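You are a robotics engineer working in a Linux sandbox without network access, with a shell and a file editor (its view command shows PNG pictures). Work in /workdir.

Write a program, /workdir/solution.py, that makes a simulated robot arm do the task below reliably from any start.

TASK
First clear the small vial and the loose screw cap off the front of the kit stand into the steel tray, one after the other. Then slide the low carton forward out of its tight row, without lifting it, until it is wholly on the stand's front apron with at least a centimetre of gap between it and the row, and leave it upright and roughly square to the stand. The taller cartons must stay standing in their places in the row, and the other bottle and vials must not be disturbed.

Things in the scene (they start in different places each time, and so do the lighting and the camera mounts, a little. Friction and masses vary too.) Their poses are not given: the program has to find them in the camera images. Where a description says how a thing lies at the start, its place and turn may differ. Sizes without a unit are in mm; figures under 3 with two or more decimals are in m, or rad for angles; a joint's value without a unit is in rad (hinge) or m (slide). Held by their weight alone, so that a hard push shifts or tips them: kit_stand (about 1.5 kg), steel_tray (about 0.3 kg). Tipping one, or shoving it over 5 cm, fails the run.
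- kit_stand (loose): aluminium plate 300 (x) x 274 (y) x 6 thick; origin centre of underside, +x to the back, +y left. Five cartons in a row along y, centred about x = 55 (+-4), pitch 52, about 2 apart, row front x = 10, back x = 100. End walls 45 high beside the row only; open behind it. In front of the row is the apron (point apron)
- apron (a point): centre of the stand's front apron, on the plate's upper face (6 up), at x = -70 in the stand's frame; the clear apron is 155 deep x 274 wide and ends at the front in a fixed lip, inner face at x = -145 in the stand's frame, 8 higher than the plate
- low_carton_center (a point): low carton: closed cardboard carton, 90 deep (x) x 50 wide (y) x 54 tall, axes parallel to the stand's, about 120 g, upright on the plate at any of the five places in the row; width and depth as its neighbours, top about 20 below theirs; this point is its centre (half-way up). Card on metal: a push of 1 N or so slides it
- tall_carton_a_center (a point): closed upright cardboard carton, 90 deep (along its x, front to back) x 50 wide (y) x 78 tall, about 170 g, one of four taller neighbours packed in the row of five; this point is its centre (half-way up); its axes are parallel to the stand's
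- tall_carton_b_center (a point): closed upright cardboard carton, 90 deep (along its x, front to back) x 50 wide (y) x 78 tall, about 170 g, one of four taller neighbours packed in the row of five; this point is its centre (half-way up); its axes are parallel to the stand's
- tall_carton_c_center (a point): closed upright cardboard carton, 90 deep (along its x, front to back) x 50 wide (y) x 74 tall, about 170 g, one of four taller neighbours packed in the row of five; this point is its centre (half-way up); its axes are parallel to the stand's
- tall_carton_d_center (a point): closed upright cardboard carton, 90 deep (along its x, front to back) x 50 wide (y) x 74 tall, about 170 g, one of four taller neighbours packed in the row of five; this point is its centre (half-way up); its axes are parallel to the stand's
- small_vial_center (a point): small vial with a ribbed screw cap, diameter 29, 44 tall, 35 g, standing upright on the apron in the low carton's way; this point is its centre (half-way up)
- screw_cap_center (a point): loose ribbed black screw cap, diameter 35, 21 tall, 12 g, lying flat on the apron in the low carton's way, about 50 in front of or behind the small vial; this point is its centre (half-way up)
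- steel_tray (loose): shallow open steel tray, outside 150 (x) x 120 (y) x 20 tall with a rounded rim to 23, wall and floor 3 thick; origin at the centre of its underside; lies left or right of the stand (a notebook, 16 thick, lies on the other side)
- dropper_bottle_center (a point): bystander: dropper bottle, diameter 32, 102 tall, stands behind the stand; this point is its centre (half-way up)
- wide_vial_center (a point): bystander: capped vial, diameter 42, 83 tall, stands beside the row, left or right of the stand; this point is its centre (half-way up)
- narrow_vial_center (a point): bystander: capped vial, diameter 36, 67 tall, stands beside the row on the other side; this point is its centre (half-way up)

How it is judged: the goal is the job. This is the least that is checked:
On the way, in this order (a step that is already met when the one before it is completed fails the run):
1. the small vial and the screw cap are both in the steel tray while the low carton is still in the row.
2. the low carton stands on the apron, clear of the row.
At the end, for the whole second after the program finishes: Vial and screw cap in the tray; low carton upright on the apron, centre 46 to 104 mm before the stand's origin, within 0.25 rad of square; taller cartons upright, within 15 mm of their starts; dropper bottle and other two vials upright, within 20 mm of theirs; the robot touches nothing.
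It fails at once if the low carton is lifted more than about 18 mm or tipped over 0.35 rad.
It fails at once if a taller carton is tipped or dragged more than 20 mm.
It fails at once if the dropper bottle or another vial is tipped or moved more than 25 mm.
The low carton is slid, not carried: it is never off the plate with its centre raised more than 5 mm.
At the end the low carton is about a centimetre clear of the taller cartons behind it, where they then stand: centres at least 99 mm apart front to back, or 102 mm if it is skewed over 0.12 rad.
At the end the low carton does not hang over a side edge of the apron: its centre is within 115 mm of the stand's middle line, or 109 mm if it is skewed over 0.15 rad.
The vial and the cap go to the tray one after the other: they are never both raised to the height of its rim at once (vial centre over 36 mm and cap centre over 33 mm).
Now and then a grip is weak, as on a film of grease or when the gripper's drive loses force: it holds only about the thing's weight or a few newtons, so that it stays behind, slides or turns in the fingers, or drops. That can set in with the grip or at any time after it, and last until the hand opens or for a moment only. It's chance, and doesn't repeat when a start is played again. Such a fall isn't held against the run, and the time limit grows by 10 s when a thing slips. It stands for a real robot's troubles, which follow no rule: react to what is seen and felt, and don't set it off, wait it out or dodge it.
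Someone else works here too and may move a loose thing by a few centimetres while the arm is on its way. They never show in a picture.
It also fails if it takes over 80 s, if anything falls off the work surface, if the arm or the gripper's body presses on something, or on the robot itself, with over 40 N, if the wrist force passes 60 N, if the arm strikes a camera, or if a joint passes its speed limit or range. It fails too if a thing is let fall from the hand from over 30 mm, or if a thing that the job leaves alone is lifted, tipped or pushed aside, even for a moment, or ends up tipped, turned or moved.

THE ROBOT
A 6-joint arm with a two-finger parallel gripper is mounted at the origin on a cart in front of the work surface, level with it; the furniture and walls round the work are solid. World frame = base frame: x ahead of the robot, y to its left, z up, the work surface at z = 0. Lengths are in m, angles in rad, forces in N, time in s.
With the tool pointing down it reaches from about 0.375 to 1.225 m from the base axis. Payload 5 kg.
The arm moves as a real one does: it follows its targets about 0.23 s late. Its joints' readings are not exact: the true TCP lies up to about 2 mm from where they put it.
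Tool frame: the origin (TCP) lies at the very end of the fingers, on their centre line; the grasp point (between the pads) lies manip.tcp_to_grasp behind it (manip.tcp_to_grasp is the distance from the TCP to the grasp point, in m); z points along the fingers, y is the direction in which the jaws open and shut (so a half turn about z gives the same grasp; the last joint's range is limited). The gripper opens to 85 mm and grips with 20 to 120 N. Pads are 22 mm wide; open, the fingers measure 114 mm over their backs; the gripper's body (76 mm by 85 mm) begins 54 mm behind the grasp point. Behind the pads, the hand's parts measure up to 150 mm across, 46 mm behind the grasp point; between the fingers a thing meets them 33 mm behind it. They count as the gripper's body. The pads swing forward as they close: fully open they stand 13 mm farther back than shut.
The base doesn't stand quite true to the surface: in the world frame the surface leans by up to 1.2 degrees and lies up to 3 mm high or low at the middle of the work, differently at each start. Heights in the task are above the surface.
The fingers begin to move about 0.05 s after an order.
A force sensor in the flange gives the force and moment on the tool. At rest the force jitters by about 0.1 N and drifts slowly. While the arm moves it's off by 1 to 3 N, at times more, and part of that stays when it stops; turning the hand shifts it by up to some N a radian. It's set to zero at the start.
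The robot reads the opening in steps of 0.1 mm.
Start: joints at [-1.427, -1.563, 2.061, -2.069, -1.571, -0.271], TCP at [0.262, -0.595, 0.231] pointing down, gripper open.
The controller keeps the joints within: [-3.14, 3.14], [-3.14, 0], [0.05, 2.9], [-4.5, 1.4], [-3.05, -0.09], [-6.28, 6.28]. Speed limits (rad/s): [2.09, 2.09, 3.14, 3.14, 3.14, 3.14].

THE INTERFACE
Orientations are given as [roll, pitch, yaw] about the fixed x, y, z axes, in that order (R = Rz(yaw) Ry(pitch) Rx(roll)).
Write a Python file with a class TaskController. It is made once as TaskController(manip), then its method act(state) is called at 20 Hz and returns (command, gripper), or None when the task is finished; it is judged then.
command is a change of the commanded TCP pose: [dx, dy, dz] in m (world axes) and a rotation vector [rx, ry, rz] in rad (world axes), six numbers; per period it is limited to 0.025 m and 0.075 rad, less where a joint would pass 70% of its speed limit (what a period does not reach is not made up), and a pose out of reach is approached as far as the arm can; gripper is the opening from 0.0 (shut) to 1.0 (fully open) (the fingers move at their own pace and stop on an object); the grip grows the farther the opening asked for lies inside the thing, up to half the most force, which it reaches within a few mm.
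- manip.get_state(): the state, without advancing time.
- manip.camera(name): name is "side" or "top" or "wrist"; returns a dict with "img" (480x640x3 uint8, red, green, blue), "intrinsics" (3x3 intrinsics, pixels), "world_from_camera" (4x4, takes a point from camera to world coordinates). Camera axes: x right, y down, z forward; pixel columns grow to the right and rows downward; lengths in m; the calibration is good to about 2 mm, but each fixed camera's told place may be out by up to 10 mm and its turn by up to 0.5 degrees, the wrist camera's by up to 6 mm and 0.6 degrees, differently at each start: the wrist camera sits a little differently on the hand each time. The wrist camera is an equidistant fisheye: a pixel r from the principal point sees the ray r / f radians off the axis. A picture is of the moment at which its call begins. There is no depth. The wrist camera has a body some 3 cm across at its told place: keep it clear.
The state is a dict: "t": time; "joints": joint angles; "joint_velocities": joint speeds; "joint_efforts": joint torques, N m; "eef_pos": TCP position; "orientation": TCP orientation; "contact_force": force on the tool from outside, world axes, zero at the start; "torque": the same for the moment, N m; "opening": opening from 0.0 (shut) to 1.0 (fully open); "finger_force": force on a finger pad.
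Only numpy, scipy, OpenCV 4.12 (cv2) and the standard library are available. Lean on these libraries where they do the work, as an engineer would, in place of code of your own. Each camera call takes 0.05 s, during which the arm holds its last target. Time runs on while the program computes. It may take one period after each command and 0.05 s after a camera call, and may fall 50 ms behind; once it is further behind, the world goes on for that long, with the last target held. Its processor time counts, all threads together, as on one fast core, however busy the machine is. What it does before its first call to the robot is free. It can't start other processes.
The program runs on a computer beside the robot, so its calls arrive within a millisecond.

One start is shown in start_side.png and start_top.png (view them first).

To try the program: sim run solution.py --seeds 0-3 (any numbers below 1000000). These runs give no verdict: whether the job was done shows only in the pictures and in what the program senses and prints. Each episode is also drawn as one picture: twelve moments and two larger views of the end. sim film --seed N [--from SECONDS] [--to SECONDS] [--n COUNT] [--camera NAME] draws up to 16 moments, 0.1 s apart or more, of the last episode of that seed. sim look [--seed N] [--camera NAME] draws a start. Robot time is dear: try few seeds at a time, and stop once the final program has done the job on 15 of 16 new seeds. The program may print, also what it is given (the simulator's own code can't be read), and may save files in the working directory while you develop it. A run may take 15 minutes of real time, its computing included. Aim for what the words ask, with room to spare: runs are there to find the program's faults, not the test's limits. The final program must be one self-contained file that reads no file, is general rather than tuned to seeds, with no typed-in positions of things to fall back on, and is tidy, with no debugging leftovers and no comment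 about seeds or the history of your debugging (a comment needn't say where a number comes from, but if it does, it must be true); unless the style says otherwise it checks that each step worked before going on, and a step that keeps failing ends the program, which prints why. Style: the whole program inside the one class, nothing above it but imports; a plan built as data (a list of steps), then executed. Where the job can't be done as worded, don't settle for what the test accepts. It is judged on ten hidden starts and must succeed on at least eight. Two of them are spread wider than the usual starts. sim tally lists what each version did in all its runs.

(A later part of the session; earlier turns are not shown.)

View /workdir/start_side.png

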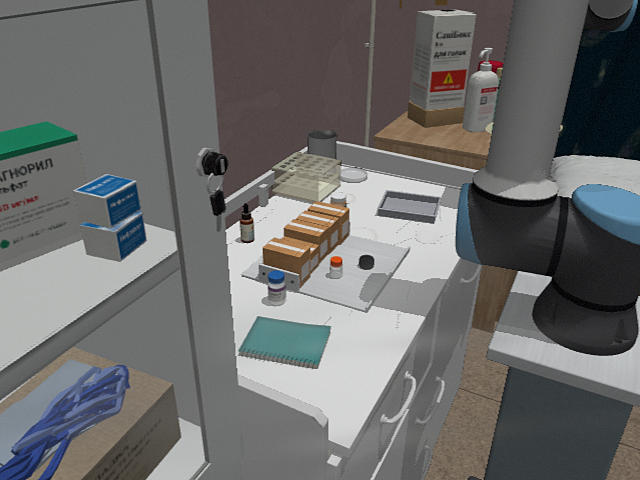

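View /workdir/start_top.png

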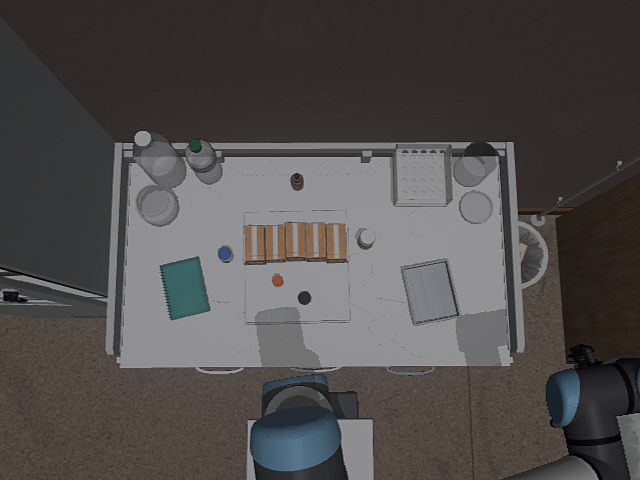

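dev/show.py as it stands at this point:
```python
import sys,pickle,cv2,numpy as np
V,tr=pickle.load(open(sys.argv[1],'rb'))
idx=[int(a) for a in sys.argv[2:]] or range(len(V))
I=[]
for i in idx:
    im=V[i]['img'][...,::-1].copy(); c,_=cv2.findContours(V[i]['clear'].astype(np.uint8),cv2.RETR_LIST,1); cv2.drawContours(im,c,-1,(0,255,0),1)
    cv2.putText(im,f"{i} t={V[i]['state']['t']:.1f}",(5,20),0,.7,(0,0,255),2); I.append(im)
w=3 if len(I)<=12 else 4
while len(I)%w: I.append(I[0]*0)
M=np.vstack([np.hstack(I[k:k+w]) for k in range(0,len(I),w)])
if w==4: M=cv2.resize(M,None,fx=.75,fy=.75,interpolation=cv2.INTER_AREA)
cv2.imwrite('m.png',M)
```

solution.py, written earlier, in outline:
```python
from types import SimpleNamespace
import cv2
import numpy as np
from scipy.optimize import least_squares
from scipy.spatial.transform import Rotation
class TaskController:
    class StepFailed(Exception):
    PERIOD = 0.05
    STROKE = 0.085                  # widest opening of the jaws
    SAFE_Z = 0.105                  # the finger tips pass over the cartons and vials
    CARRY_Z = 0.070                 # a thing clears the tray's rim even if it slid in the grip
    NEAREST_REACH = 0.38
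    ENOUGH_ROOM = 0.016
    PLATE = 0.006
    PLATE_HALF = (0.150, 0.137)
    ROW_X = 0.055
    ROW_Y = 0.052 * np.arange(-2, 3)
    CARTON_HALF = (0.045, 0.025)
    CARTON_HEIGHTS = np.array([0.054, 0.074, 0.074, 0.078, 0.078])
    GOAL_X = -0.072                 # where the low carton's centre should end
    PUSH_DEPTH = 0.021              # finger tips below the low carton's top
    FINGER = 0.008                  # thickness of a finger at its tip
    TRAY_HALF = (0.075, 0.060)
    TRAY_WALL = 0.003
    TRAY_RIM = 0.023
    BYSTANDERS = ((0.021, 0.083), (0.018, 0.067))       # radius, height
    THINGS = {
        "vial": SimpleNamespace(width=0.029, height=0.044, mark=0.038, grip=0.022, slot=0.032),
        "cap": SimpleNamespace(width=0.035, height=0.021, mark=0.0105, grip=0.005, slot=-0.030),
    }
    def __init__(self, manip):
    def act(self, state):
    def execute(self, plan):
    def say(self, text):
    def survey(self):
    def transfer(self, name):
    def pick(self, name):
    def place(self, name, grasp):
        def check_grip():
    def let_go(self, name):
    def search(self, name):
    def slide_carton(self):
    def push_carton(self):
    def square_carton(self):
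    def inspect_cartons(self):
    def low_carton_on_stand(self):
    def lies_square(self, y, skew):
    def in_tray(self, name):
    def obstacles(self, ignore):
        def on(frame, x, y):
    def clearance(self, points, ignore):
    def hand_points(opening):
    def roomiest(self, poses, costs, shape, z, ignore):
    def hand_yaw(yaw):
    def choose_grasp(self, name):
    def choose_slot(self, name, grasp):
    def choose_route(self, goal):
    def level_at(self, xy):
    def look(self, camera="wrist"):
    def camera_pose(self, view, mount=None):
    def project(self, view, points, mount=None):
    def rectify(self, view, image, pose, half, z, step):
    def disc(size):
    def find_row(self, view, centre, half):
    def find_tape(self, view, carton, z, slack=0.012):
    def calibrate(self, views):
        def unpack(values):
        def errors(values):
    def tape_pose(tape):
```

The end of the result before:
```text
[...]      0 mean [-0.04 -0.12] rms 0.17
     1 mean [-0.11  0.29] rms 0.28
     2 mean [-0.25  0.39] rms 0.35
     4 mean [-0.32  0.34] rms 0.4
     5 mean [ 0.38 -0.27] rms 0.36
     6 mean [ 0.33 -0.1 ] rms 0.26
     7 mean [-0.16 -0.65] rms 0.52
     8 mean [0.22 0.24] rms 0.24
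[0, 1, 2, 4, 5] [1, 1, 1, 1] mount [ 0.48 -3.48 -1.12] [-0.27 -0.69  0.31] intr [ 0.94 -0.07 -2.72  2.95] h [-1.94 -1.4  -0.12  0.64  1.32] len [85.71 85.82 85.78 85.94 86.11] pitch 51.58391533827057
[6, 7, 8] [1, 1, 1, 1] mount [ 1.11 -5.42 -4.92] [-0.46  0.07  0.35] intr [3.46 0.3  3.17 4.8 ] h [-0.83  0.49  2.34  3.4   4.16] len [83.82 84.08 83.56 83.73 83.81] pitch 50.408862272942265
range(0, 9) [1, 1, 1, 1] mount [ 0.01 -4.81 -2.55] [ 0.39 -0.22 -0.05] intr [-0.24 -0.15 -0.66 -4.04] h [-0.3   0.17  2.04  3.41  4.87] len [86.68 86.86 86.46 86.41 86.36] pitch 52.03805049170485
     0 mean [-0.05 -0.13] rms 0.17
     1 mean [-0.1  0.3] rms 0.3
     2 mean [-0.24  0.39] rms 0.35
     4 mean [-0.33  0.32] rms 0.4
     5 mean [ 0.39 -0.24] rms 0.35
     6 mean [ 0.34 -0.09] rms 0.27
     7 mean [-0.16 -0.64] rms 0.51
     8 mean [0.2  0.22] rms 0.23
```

```bash
cd /workdir; cat > dev/cal.py <<'E'

_B=TaskController
class TaskController(_B):
    def execute(s,plan):
        ov=s.look("top"); s.work=s.find_row(ov,(0.6,0),(0.3,0.5))
        for cam,yaw,tilt,pitch in (((.055,-.02,.40),-1.57,0,0),((.055,-.14,.33),-1.57,.45,0),((-.06,0,.29),-.8,0,-.45),((.055,.13,.30),0,-.45,0),
                ((.055,0,.36),1.5,0,0),((.055,-.12,.30),.3,.45,0),((-.06,0,.29),0,0,-.45),((.15,0,.31),0,0,.25),((.055,0,.26),0,0,0),((.035,0,.41),0,0,0)):
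            T=s.work@s.matrix(cam,Rotation.from_euler('xzxy',(np.pi,yaw,tilt,pitch)).as_rotvec())@s.matrix((-.068,-.019,.142),(0,0,0))
            yield from s.move(T,speed=.4); s.look()
            for _ in range(8): yield np.zeros(6)
            v=s.look()
        s.work=s.work@s.find_row(v,(.055,0),(.13,.22))
        s.jaws=0
        for xy,z in (((-.015,.115),.006),((.135,0),.006),((-.10,-.24),0),((-.10,.24),0)):
            yield from s.move(s.down(*xy,.12,0)); yield from s.move(s.down(*xy,z+.016,0),speed=.2)
            f0=s.state['contact_force'][2]
            for k in range(80):
                yield s.step_to(s.down(*xy,z+.016-k*.0004,0))
                if s.state['contact_force'][2]-f0>3: break
            print('touch',list(np.round(s.state['eef_pos'],5)),z,s.state['contact_force'][2]-f0)
            yield s.step_to(s.down(*xy,s.where()[2]+.008,0))
            yield from s.move(s.down(*xy,.12,0))
E
cat solution.py dev/rec.py dev/cal.py > dev/run.py; sed -i 's#data/r_#data/c_#' dev/run.py; sim run dev/run.py --seeds 1,4
```

```text
seed 1: stopped at 0.05 s: the program stopped with an error, or used up its computing time (0.05 s)
  peaks (forces smoothed over 0.04 s; joint_speed as a share of its limit): {'wrist_N': 0.01, 'joint_speed': 0.0}
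  printed:
    Traceback (most recent call last):
      File "/workdir/dev/run.py", line 846, in act
        r=super().act(st)
      File "/workdir/dev/run.py", line 74, in act
        command = next(self.commands, None)
      File "/workdir/dev/run.py", line 859, in execute
        T=s.work@s.matrix(cam,Rotation.from_euler('xzxy',(np.pi,yaw,tilt,pitch)).as_rotvec())@s.matrix((-.068,-.019,.142),(0,0,0))
                              ~~~~~~~~~~~~~~~~~~~^^^^^^^^^^^^^^^^^^^^^^^^^^^^^^^
      File "scipy/spatial/transform/_rotation.pyx", line 1413, in scipy.spatial.transform._rotation.Rotation.from_euler
    ValueError: Expected axis specification to be a non-empty string of upto 3 characters, got xzxy
seed 4: stopped at 0.05 s: the program stopped with an error, or used up its computing time (0.05 s)
  peaks (forces smoothed over 0.04 s; joint_speed as a share of its limit): {'wrist_N': 0.0, 'joint_speed': 0.0}
  printed:
    Traceback (most recent call last):
      File "/workdir/dev/run.py", line 846, in act
        r=super().act(st)
      File "/workdir/dev/run.py", line 74, in act
        command = next(self.commands, None)
      File "/workdir/dev/run.py", line 859, in execute
        T=s.work@s.matrix(cam,Rotation.from_euler('xzxy',(np.pi,yaw,tilt,pitch)).as_rotvec())@s.matrix((-.068,-.019,.142),(0,0,0))
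                              ~~~~~~~~~~~~~~~~~~~^^^^^^^^^^^^^^^^^^^^^^^^^^^^^^^
      File "scipy/spatial/transform/_rotation.pyx", line 1413, in scipy.spatial.transform._rotation.Rotation.from_euler
    ValueError: Expected axis specification to be a non-empty string of upto 3 characters, got xzxy
2 run
```

```bash
cd /workdir; sed -i "s/Rotation.from_euler('xzxy',(np.pi,yaw,tilt,pitch))/(Rotation.from_euler('y',pitch)*Rotation.from_euler('xzx',(np.pi,yaw,tilt)))/; s/((-.015,.115),.006),((.135,0),.006),/((-.06,.115),.006),/" dev/cal.py
cat solution.py dev/rec.py dev/cal.py > dev/run.py; sed -i 's#data/r_#data/c_#' dev/run.py; sim run dev/run.py --seeds 1,4
```

```text
seed 1: ran (40.25 s)
  peaks (forces smoothed over 0.04 s; joint_speed as a share of its limit): {'wrist_N': 55.43, 'joint_speed': 0.5}
  printed:
    touch [np.float64(0.44969), np.float64(0.15385), np.float64(0.00822)] 0.006 20.07456176210479
    touch [np.float64(0.45347), np.float64(-0.20345), np.float64(0.00267)] 0 29.738182178986747
    touch [np.float64(0.39468), np.float64(0.27304), np.float64(0.00305)] 0 28.4951689943736
    data/c_0.3523_0.0037.pkl []
seed 4: stopped at 30.57 s: the force at the wrist passed 60 N (30.57 s)
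  peaks (forces smoothed over 0.04 s; joint_speed as a share of its limit): {'wrist_N': 62.51, 'joint_speed': 0.5}
  printed:
    touch [np.float64(0.49903), np.float64(0.1432), np.float64(0.00985)] 0.006 23.64275199173191
    touch [np.float64(0.41277), np.float64(-0.2036), np.float64(0.00591)] 0 37.445929706090666
seed 1 drawn, picture: /workdir/pics/film_11_1.png
seed 4 drawn, picture: /workdir/pics/film_11_4.png
2 run
```

```bash
cd /workdir; cat > dev/off3.py <<'E'
import sys,glob,pickle,time,numpy as np,cv2
sys.path.insert(0,'.')
from solution import TaskController as TC
from scipy.optimize import least_squares
from scipy.spatial.transform import Rotation as R
np.set_printoptions(precision=2,suppress=True,linewidth=200)
class M:
    def get_state(s): return s.st
    def camera(s,n): return s.c
def look(t,st,c,n='wrist'):
    t.manip.c=c; t.state=st; return t.look(n)
V,tr=pickle.load(open('data/c_0.3523_0.0037.pkl','rb')); m=M(); m.st=V[0]['state']; t=TC(m)
t.work=t.matrix((.527,.038,.001),(0,.012,np.radians(8))); t.mount=t.matrix((.004,-.003,0),(0,0,0))
B=[look(t,v['state'],dict(img=v['img'],intrinsics=v['K'],world_from_camera=v['pose'])) for v in V[1:]]
tops=np.array([60,84,80,84,80])/1e3
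S=[]
for v in B:
    tp=[t.find_tape(v,(.055,y,0),z) for y,z in zip(t.ROW_Y,tops)]; f=[i for i in range(5) if tp[i] is not None]
    S.append((v,f,t.project(v,np.array([tp[i] for i in f])) if f else None))
print([s[1] for s in S])
def run(idx,free=[0]*4,show=False):
    def err(x,show=False):
        mount=t.matrix(x[:3],x[3:6]); ends=x[10:].reshape(5,2,3); out=[]
        for i in idx:
            v,f,p=S[i]
            if not f: continue
            q=t.project(v,ends[f],mount); c=v.intrinsics[:2,2]; d=q-c; r2=(d**2).sum(-1,keepdims=True)/390**2
            q=c+d*(1+x[6]+x[7]*r2)+x[8:10]*100
            out.append((q-p).ravel())
            if show: print('    ',i,'mean',(q-p).reshape(-1,2).mean(0),'rms',np.sqrt(((q-p)**2).mean()).round(2),V[i+1]['state']['joint_velocities'])
        return np.concatenate(out+[x[:3]/.04,x[3:6]/.07,x[6:10]*np.where(free,1,1e5)])
    g=[(.055+e*.045,y,z) for y,z in zip(t.ROW_Y,tops) for e in (-1,1)]
    r=least_squares(err,np.r_[np.zeros(10),np.ravel(g)],x_scale=.001); x=r.x; e=x[10:].reshape(5,2,3); ew=t.transform(t.work,e)
    h=(ew[:,:,2]-tops[:,None]).ravel(); P=ew.reshape(-1,3); c=np.linalg.lstsq(np.c_[P[:,:2],np.ones(10)],h,rcond=None)[0]
    touch=np.array([(.4497,.1539,.0024),(.4535,-.2035,.0029),(.3947,.273,.0033)])
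    print(list(idx),free,'mount',x[:3]*1e3,np.degrees(x[3:6]),'intr',x[6:10]*100,'slope',np.degrees(c[:2]),'zerr',(touch[:,:2]@c[:2]+c[2]-touch[:,2])*1e3,'pitch',np.diff(e[:,0,1]).mean().round(5)*1e3)
    if show: err(x,True)
run(range(20),show=True); run(range(1,20,2),show=True); run(range(0,20,2)); run(range(1,20,2),[1,0,0,0]);run(range(1,20,2),[1,1,1,1])
for sub in ((1,3,9),(1,2,3,9),(0,2,3,9),(1,2,3,8),(1,3,6,9),(0,3,6,9),(1,2,3,4,9)):
    run([2*i for i in sub]); run([2*i+1 for i in sub])
E
python3 dev/off3.py; python3 dev/show.py data/c_0.3523_0.0037.pkl 2 4 6 8 10 12 14 16 18 20
```

View /workdir/m.png

```text
[[0, 1, 2, 3, 4], [0, 1, 2, 3, 4], [1, 2, 3, 4], [1, 2, 3, 4], [1, 2, 3, 4], [1, 2, 3, 4], [0, 1, 2, 3, 4], [0, 1, 2, 3, 4], [1, 2, 3], [1, 2, 3], [0, 1, 2, 3, 4], [0, 1, 2, 3, 4], [0, 1, 2, 3, 4], [0, 1, 2, 3, 4], [0, 1, 2, 3, 4], [0, 1, 2, 3, 4], [0, 1, 2, 3, 4], [0, 1, 2, 3, 4], [0, 1, 2, 3, 4], [0, 1, 2, 3, 4]]
[0, 1, 2, 3, 4, 5, 6, 7, 8, 9, 10, 11, 12, 13, 14, 15, 16, 17, 18, 19] [0, 0, 0, 0] mount [ 3.52 -3.77  0.26] [-0.12  0.45 -0.03] intr [ 0. -0. -0. -0.] slope [-0.93  0.02] zerr [-0.07 -0.79 -0.04] pitch 51.96
     0 mean [-0.54 -0.11] rms 0.46 [ 0.01  0.01 -0.    0.    0.    0.02]
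     1 mean [-0.53 -0.1 ] rms 0.45 [-0.  0.  0. -0. -0.  0.]
     2 mean [0.63 0.2 ] rms 0.58 [-0.02  0.01  0.    0.02  0.03 -0.03]
     3 mean [0.87 0.24] rms 0.7 [-0.  0. -0.  0.  0. -0.]
     4 mean [-0.04  0.06] rms 0.2 [ 0.   -0.    0.02 -0.03 -0.01 -0.02]
     5 mean [0.01 0.01] rms 0.19 [-0. -0.  0. -0. -0.  0.]
     6 mean [ 0.12 -1.35] rms 1.02 [ 0.01  0.01 -0.01  0.01 -0.02 -0.01]
     7 mean [ 0.1  -1.35] rms 1.02 [-0. -0. -0.  0. -0.  0.]
     8 mean [-0.07  0.05] rms 0.22 [-0.01  0.   -0.    0.01  0.01 -0.04]
     9 mean [-0.08  0.  ] rms 0.21 [-0.  0.  0. -0.  0. -0.]
     10 mean [-0.34  1.01] rms 0.85 [-0.01 -0.    0.    0.    0.01  0.02]
     11 mean [-0.34  1.  ] rms 0.84 [-0. -0. -0.  0.  0.  0.]
     12 mean [0.31 0.25] rms 0.43 [ 0.02 -0.    0.02 -0.05 -0.01  0.03]
     13 mean [0.38 0.25] rms 0.45 [-0.  0. -0. -0. -0. -0.]
     14 mean [-0.45 -0.1 ] rms 0.41 [ 0.01  0.02 -0.03  0.04 -0.01  0.01]
     15 mean [-0.47  0.06] rms 0.41 [ 0. -0.  0. -0. -0.  0.]
     16 mean [ 0.07 -0.2 ] rms 0.23 [-0.01 -0.01  0.03 -0.05  0.01 -0.01]
     17 mean [ 0.08 -0.2 ] rms 0.24 [-0.  0.  0.  0. -0.  0.]
     18 mean [0.29 0.16] rms 0.26 [ 0.   -0.01 -0.01  0.02  0.   -0.  ]
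     19 mean [0.25 0.27] rms 0.3 [ 0.  0. -0.  0. -0. -0.]
[1, 3, 5, 7, 9, 11, 13, 15, 17, 19] [0, 0, 0, 0] mount [ 3.55 -3.81  0.12] [-0.13  0.45 -0.03] intr [ 0. -0. -0. -0.] slope [-0.94  0.02] zerr [-0.06 -0.72 -0.02] pitch 51.98
     1 mean [-0.58 -0.12] rms 0.49 [-0.  0.  0. -0. -0.  0.]
     3 mean [0.81 0.22] rms 0.67 [-0.  0. -0.  0.  0. -0.]
     5 mean [-0.02  0.  ] rms 0.2 [-0. -0.  0. -0. -0.  0.]
     7 mean [ 0.08 -1.37] rms 1.04 [-0. -0. -0.  0. -0.  0.]
     9 mean [-0.04  0.03] rms 0.19 [-0.  0.  0. -0.  0. -0.]
     11 mean [-0.33  0.99] rms 0.83 [-0. -0. -0.  0.  0.  0.]
     13 mean [0.37 0.24] rms 0.45 [-0.  0. -0. -0. -0. -0.]
     15 mean [-0.48  0.02] rms 0.41 [ 0. -0.  0. -0. -0.  0.]
     17 mean [ 0.07 -0.2 ] rms 0.24 [-0.  0.  0.  0. -0.  0.]
     19 mean [0.26 0.25] rms 0.28 [ 0.  0. -0.  0. -0. -0.]
[0, 2, 4, 6, 8, 10, 12, 14, 16, 18] [0, 0, 0, 0] mount [ 3.49 -3.74  0.4 ] [-0.11  0.46 -0.03] intr [ 0. -0. -0. -0.] slope [-0.91  0.03] zerr [-0.09 -0.85 -0.05] pitch 51.94
[1, 3, 5, 7, 9, 11, 13, 15, 17, 19] [1, 0, 0, 0] mount [ 3.55 -3.76 -0.02] [-0.1   0.45 -0.03] intr [ 0.19 -0.   -0.   -0.  ] slope [-0.94  0.02] zerr [-0.12 -0.78 -0.08] pitch 51.92
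[1, 3, 5, 7, 9, 11, 13, 15, 17, 19] [1, 1, 1, 1] mount [ 3.52 -3.99  0.63] [ 0.54  0.3  -0.06] intr [ 0.15 -0.71 -1.05 -4.62] slope [-0.87  0.  ] zerr [-0.29 -0.87 -0.34] pitch 51.89
[2, 6, 18] [0, 0, 0, 0] mount [10.95 -9.03  2.26] [-1.08 -1.14  1.61] intr [ 0. -0. -0.  0.] slope [-0.85  1.25] zerr [ 3.52 -4.83  6.04] pitch 51.0
[3, 7, 19] [0, 0, 0, 0] mount [10.63 -9.25  1.63] [-1.14 -1.03  1.48] intr [ 0. -0. -0.  0.] slope [-0.83  1.18] zerr [ 3.37 -4.55  5.72] pitch 51.11
[2, 4, 6, 18] [0, 0, 0, 0] mount [ 3.52 -5.46  2.  ] [-0.32  0.63 -0.18] intr [ 0.  0. -0. -0.] slope [-1.05 -0.09] zerr [-0.   -0.02 -0.08] pitch 51.5
[3, 5, 7, 19] [0, 0, 0, 0] mount [ 3.47 -5.91  1.47] [-0.42  0.65 -0.17] intr [ 0.  0. -0. -0.] slope [-1.04 -0.12] zerr [-0.04  0.11 -0.19] pitch 51.58
[0, 4, 6, 18] [0, 0, 0, 0] mount [ 3.02 -3.84 -0.19] [-0.24  0.8  -0.93] intr [ 0.  0. -0.  0.] slope [-1.24 -0.33] zerr [0.9 2.4 0.5] pitch 51.68
[1, 5, 7, 19] [0, 0, 0, 0] mount [ 2.98 -4.05 -0.83] [-0.31  0.81 -0.98] intr [ 0.  0. -0.  0.] slope [-1.25 -0.36] zerr [0.99 2.63 0.55] pitch 51.76
[2, 4, 6, 16] [0, 0, 0, 0] mount [ 4.6  -2.02  2.39] [0.47 0.4  0.06] intr [ 0.  0. -0. -0.] slope [-0.81 -0.35] zerr [-1.14  0.5  -2.  ] pitch 51.26
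[3, 5, 7, 17] [0, 0, 0, 0] mount [ 4.65 -2.3   2.51] [0.44 0.41 0.02] intr [ 0.  0. -0. -0.] slope [-0.76 -0.4 ] zerr [-1.38  0.56 -2.38] pitch 51.19
[2, 6, 12, 18] [0, 0, 0, 0] mount [ 4.5  -4.55  1.7 ] [-0.23  0.5  -0.21] intr [ 0. -0. -0. -0.] slope [-0.91 -0.12] zerr [0.56 0.76 0.28] pitch 51.46
[3, 7, 13, 19] [0, 0, 0, 0] mount [ 4.81 -4.9   0.76] [-0.34  0.45 -0.17] intr [ 0.  0.  0. -0.] slope [-0.92 -0.13] zerr [0.78 1.   0.51] pitch 51.56
[0, 6, 12, 18] [0, 0, 0, 0] mount [ 3.32 -4.35  1.74] [-0.22  0.62 -0.42] intr [ 0. -0. -0. -0.] slope [-1.03 -0.31] zerr [ 0.28  1.64 -0.28] pitch 51.45
[1, 7, 13, 19] [0, 0, 0, 0] mount [ 3.48 -4.66  0.93] [-0.31  0.58 -0.4 ] intr [ 0. -0. -0.  0.] slope [-1.05 -0.32] zerr [ 0.48  1.88 -0.06] pitch 51.54
[2, 4, 6, 8, 18] [0, 0, 0, 0] mount [ 2.53 -4.27 -0.8 ] [-0.25  0.92 -0.84] intr [ 0. -0. -0. -0.] slope [-1.09 -0.28] zerr [ 0.08  1.23 -0.35] pitch 51.88
[3, 5, 7, 9, 19] [0, 0, 0, 0] mount [ 2.43 -4.63 -1.13] [-0.33  0.97 -0.91] intr [ 0. -0. -0. -0.] slope [-1.09 -0.3 ] zerr [ 0.07  1.38 -0.41] pitch 51.93
```

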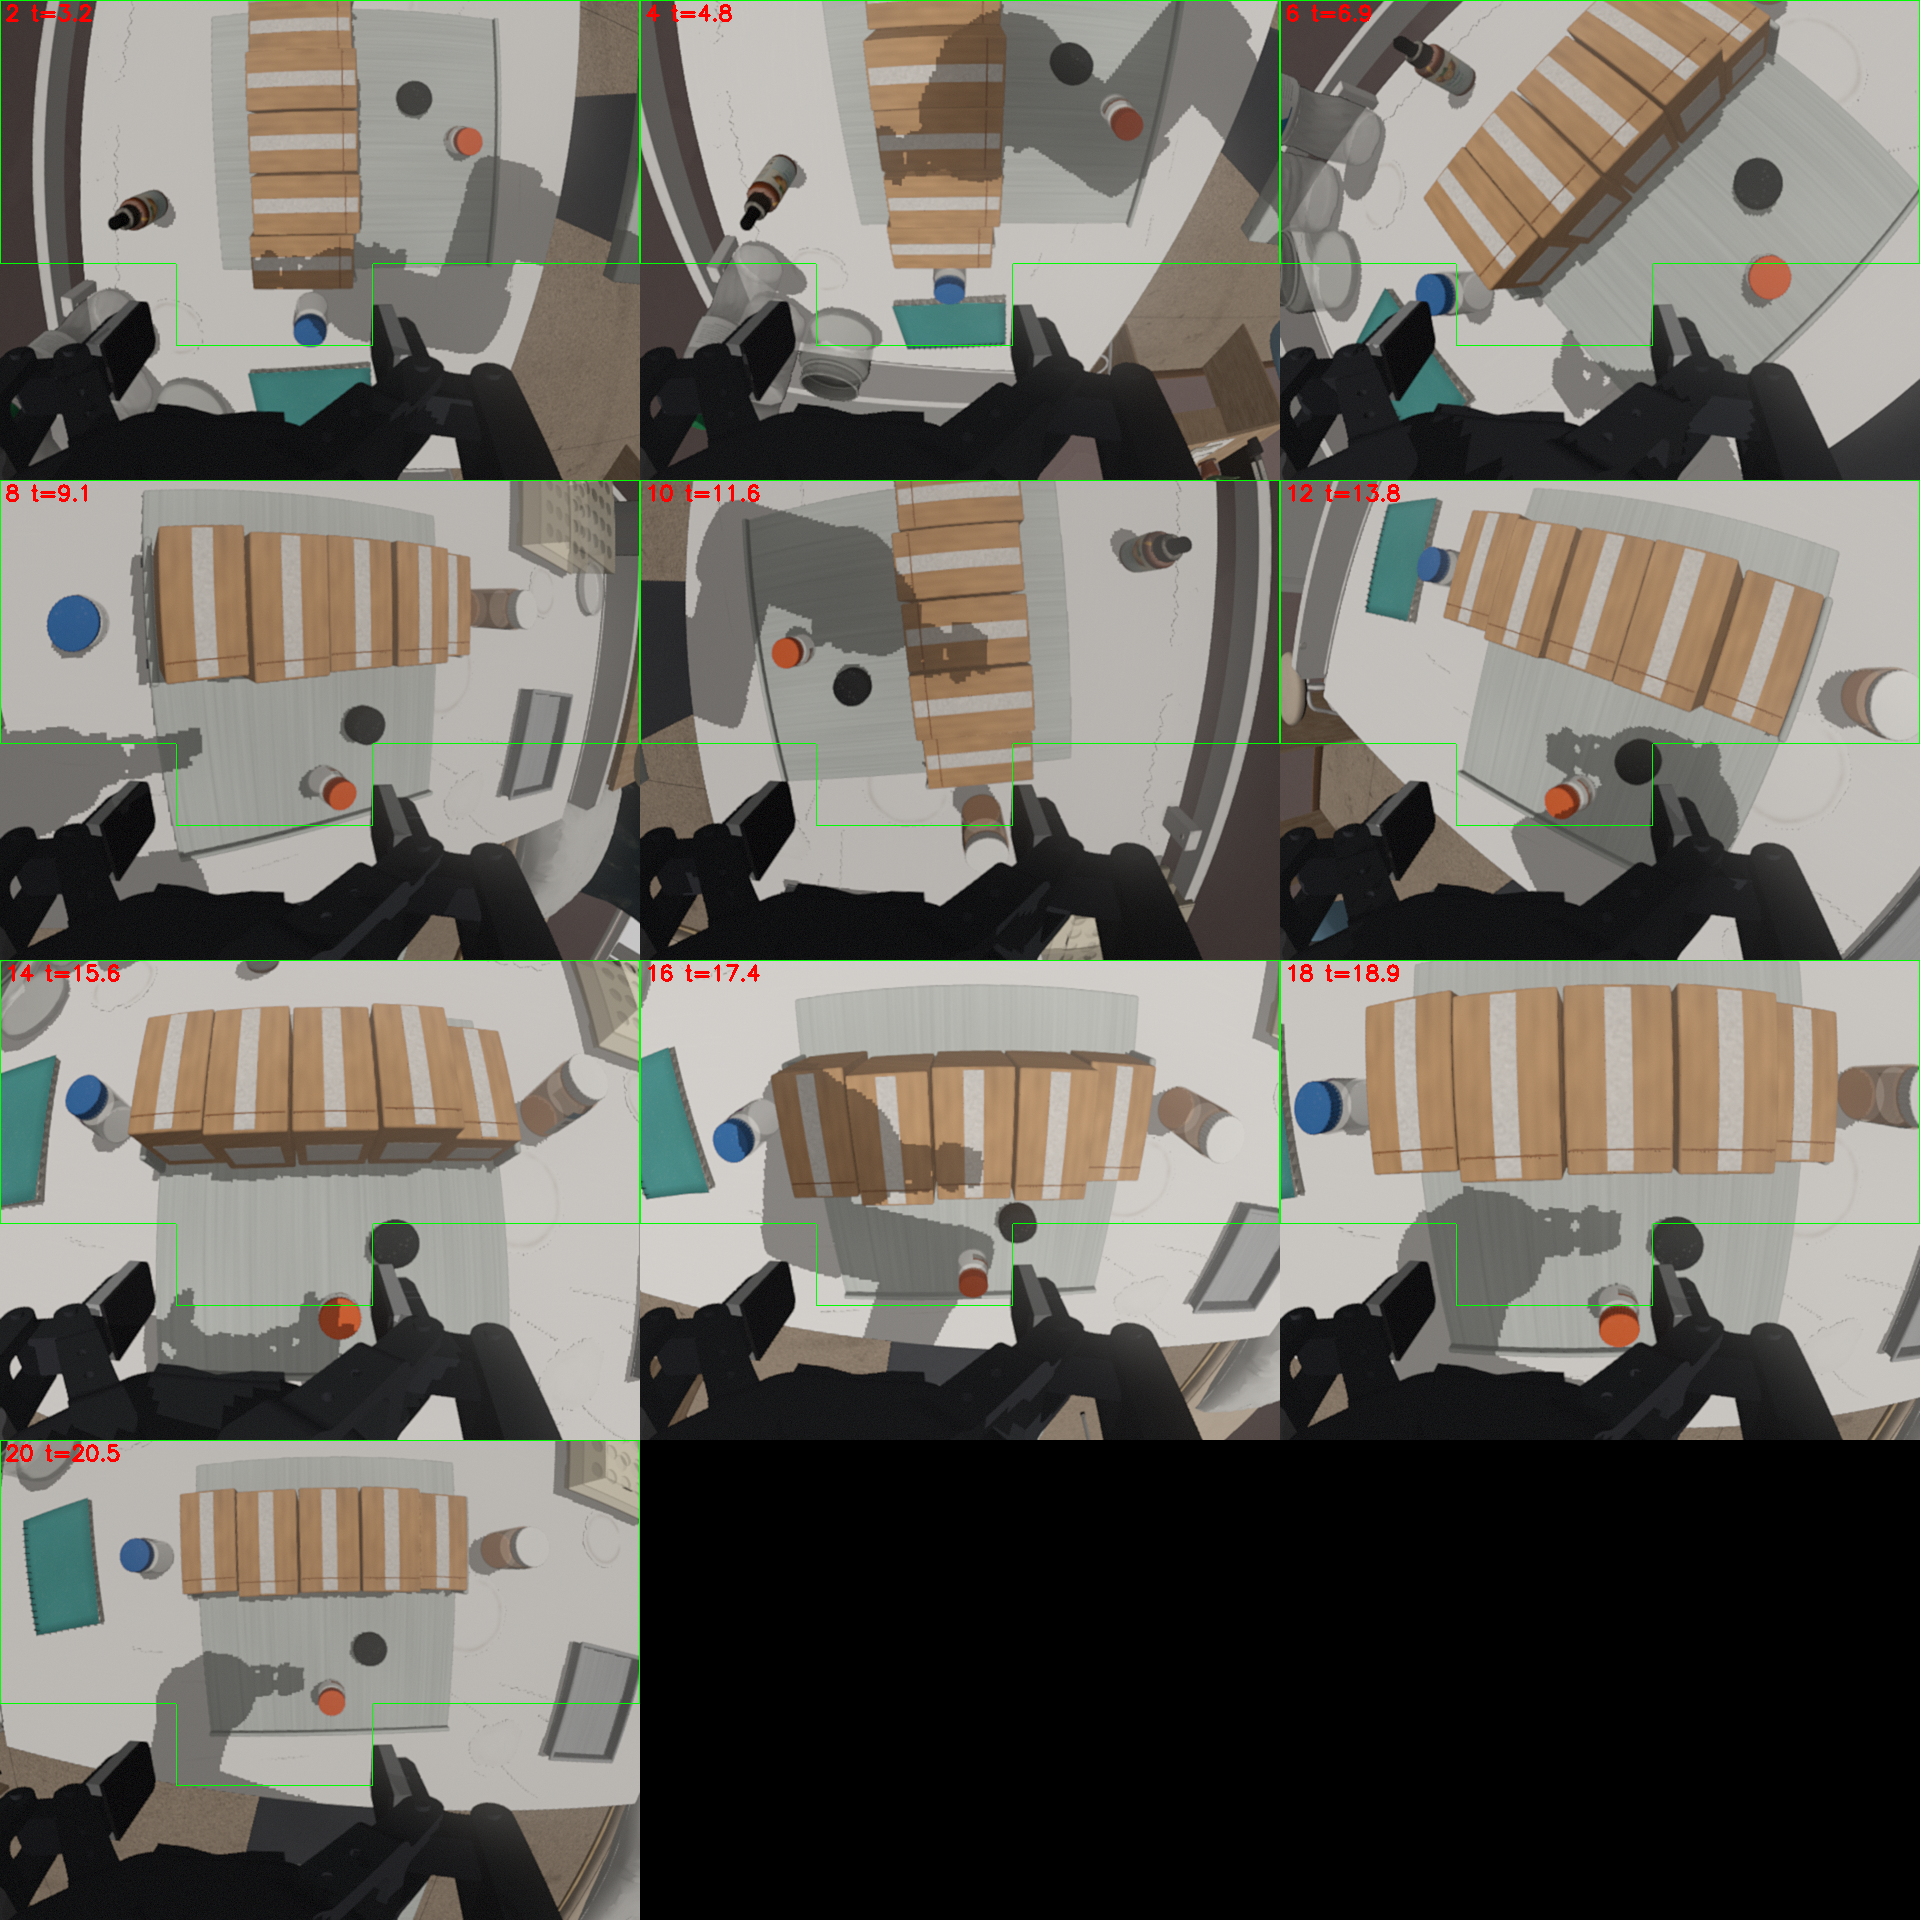

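```bash
cd /workdir; python3 - <<'E'
s=open('dev/off3.py').read()
s=s[:s.index('def run(')]+'''
import itertools
def run(idx,sp=.0006,sr=.001):
    n=len(idx)
    def err(x):
        mount=t.matrix(x[:3],x[3:6]); ends=x[6:36].reshape(5,2,3); nu=x[36:].reshape(n,6); out=[]
        for k,i in enumerate(idx):
            v,f,p=S[i]
            out.append((t.project(v,ends[f],mount@t.matrix(nu[k,:3],nu[k,3:]))-p).ravel()/.25)
        al=(ends[:,1]-ends[:,0]); a=al.mean(0); a/=np.linalg.norm(a); mid=ends.mean(1)-np.outer(tops,np.array([0,0,1]))
        d=np.diff(mid,axis=0); d-=np.outer(d@a,a)
        return np.concatenate(out+[x[:3]/.003,x[3:6]/.005,nu[:,:3].ravel()/sp,nu[:,3:].ravel()/sr,(np.linalg.norm(d,axis=1)-.052)/.0002,(al[:,2]-al[:,2].mean())/.0002,np.diff(d[:,2])/.0002])
    g=[(.055+e*.045,y,z) for y,z in zip(t.ROW_Y,tops) for e in (-1,1)]
    r=least_squares(err,np.r_[np.zeros(6),np.ravel(g),np.zeros(6*n)],x_scale=.001); x=r.x; e=x[6:36].reshape(5,2,3); ew=t.transform(t.work,e)
    h=(ew[:,:,2]-tops[:,None]).ravel(); P=ew.reshape(-1,3); c=np.linalg.lstsq(np.c_[P[:,:2],np.ones(10)],h,rcond=None)[0]
    touch=np.array([(.4497,.1539,.0024),(.4535,-.2035,.0029),(.3947,.273,.0033)])
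    sd=np.sqrt(np.diag(np.linalg.inv(r.jac.T@r.jac)))
    print([i//2 for i in idx],'mount',x[:3]*1e3,np.degrees(x[3:6]),'sd',sd[:3]*1e3,'slope',np.degrees(c[:2]),'zerr',(touch[:,:2]@c[:2]+c[2]-touch[:,2])*1e3,'pitch',np.diff(e[:,0,1]).mean().round(5)*1e3,'cost',round(r.cost,1))
run(range(0,20,2))
for sub in ((1,3,9),(1,2,3,9),(0,2,3,9),(1,3,6,9),(0,3,6,9),(0,3,5,9),(0,3,5,6,9),(1,3,4,9),(1,4,6,9),(0,4,9),(0,4,6,9),(0,6,9),(1,2,3,4,9),(0,3,4,5,9)):
    run([2*i for i in sub])
'''
open('dev/off4.py','w').write(s)
E
python3 dev/off4.py
```

```text
[[0, 1, 2, 3, 4], [0, 1, 2, 3, 4], [1, 2, 3, 4], [1, 2, 3, 4], [1, 2, 3, 4], [1, 2, 3, 4], [0, 1, 2, 3, 4], [0, 1, 2, 3, 4], [1, 2, 3], [1, 2, 3], [0, 1, 2, 3, 4], [0, 1, 2, 3, 4], [0, 1, 2, 3, 4], [0, 1, 2, 3, 4], [0, 1, 2, 3, 4], [0, 1, 2, 3, 4], [0, 1, 2, 3, 4], [0, 1, 2, 3, 4], [0, 1, 2, 3, 4], [0, 1, 2, 3, 4]]
[0, 1, 2, 3, 4, 5, 6, 7, 8, 9] mount [ 5.03 -2.59  0.23] [0.1  0.05 0.45] sd [0.42 0.46 0.79] slope [-0.8   0.07] zerr [-0.21 -1.17 -0.2 ] pitch 51.97 cost 41.2
[1, 3, 9] mount [ 5.94 -1.6  -1.23] [0.19 0.11 0.14] sd [1.13 1.31 1.52] slope [-0.83  0.09] zerr [ 0.81 -0.3   0.9 ] pitch 52.0 cost 12.2
[1, 2, 3, 9] mount [ 5.24 -2.06 -0.23] [0.22 0.17 0.22] sd [0.81 0.92 1.08] slope [-0.83 -0.02] zerr [-0.31 -0.77 -0.45] pitch 51.99 cost 14.7
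[0, 2, 3, 9] mount [ 4.72 -1.77 -0.77] [0.17 0.23 0.13] sd [0.82 0.86 1.23] slope [-0.91 -0.11] zerr [ 0.14  0.27 -0.11] pitch 52.0 cost 12.5
[1, 3, 6, 9] mount [ 5.77 -1.56 -0.87] [0.2  0.14 0.28] sd [0.83 0.9  1.16] slope [-0.78 -0.03] zerr [0.55 0.16 0.34] pitch 51.98 cost 16.0
[0, 3, 6, 9] mount [ 4.97 -1.73 -0.84] [0.15 0.17 0.27] sd [0.8  0.81 1.26] slope [-0.82 -0.1 ] zerr [ 0.25  0.34 -0.08] pitch 51.98 cost 14.1
[0, 3, 5, 9] mount [ 5.77 -2.64 -0.23] [ 0.07 -0.04  0.26] sd [0.83 0.68 1.11] slope [-0.85  0.19] zerr [ 0.19 -1.53  0.5 ] pitch 51.98 cost 18.2
[0, 3, 5, 6, 9] mount [ 5.1  -2.51  0.05] [0.07 0.1  0.37] sd [0.71 0.64 1.  ] slope [-0.83 -0.05] zerr [-0.24 -0.47 -0.46] pitch 51.96 cost 22.5
[1, 3, 4, 9] mount [ 5.39 -1.97 -0.59] [0.18 0.09 0.11] sd [0.82 0.9  1.23] slope [-0.84  0.13] zerr [ 0.24 -1.12  0.41] pitch 52.01 cost 14.8
[1, 4, 6, 9] mount [ 5.07 -1.85  1.47] [0.3  0.11 0.15] sd [0.68 0.82 1.27] slope [-0.69 -0.14] zerr [-1.73 -1.4  -2.26] pitch 51.96 cost 11.2
[0, 4, 9] mount [ 4.97 -1.93 -0.55] [0.14 0.11 0.07] sd [0.95 1.21 2.9 ] slope [-1.53 -0.11] zerr [1.83 1.94 2.15] pitch 51.89 cost 6.4
[0, 4, 6, 9] mount [ 4.77 -2.17  0.98] [0.17 0.14 0.13] sd [0.75 0.83 1.64] slope [-0.77 -0.26] zerr [-1.46 -0.37 -2.17] pitch 51.96 cost 8.8
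[0, 6, 9] mount [ 4.61 -1.73  1.43] [0.19 0.16 0.1 ] sd [0.89 0.95 1.82] slope [-0.69 -0.24] zerr [-2.07 -1.09 -2.81] pitch 51.98 cost 7.2
[1, 2, 3, 4, 9] mount [ 4.91 -1.98 -0.02] [0.22 0.15 0.19] sd [0.64 0.71 1.01] slope [-0.83 -0.01] zerr [-0.42 -0.92 -0.54] pitch 52.0 cost 17.5
[0, 3, 4, 5, 9] mount [ 5.53 -2.6  -0.15] [ 0.06 -0.03  0.24] sd [0.76 0.59 1.09] slope [-0.86  0.19] zerr [ 0.24 -1.47  0.56] pitch 51.98 cost 19.4
```

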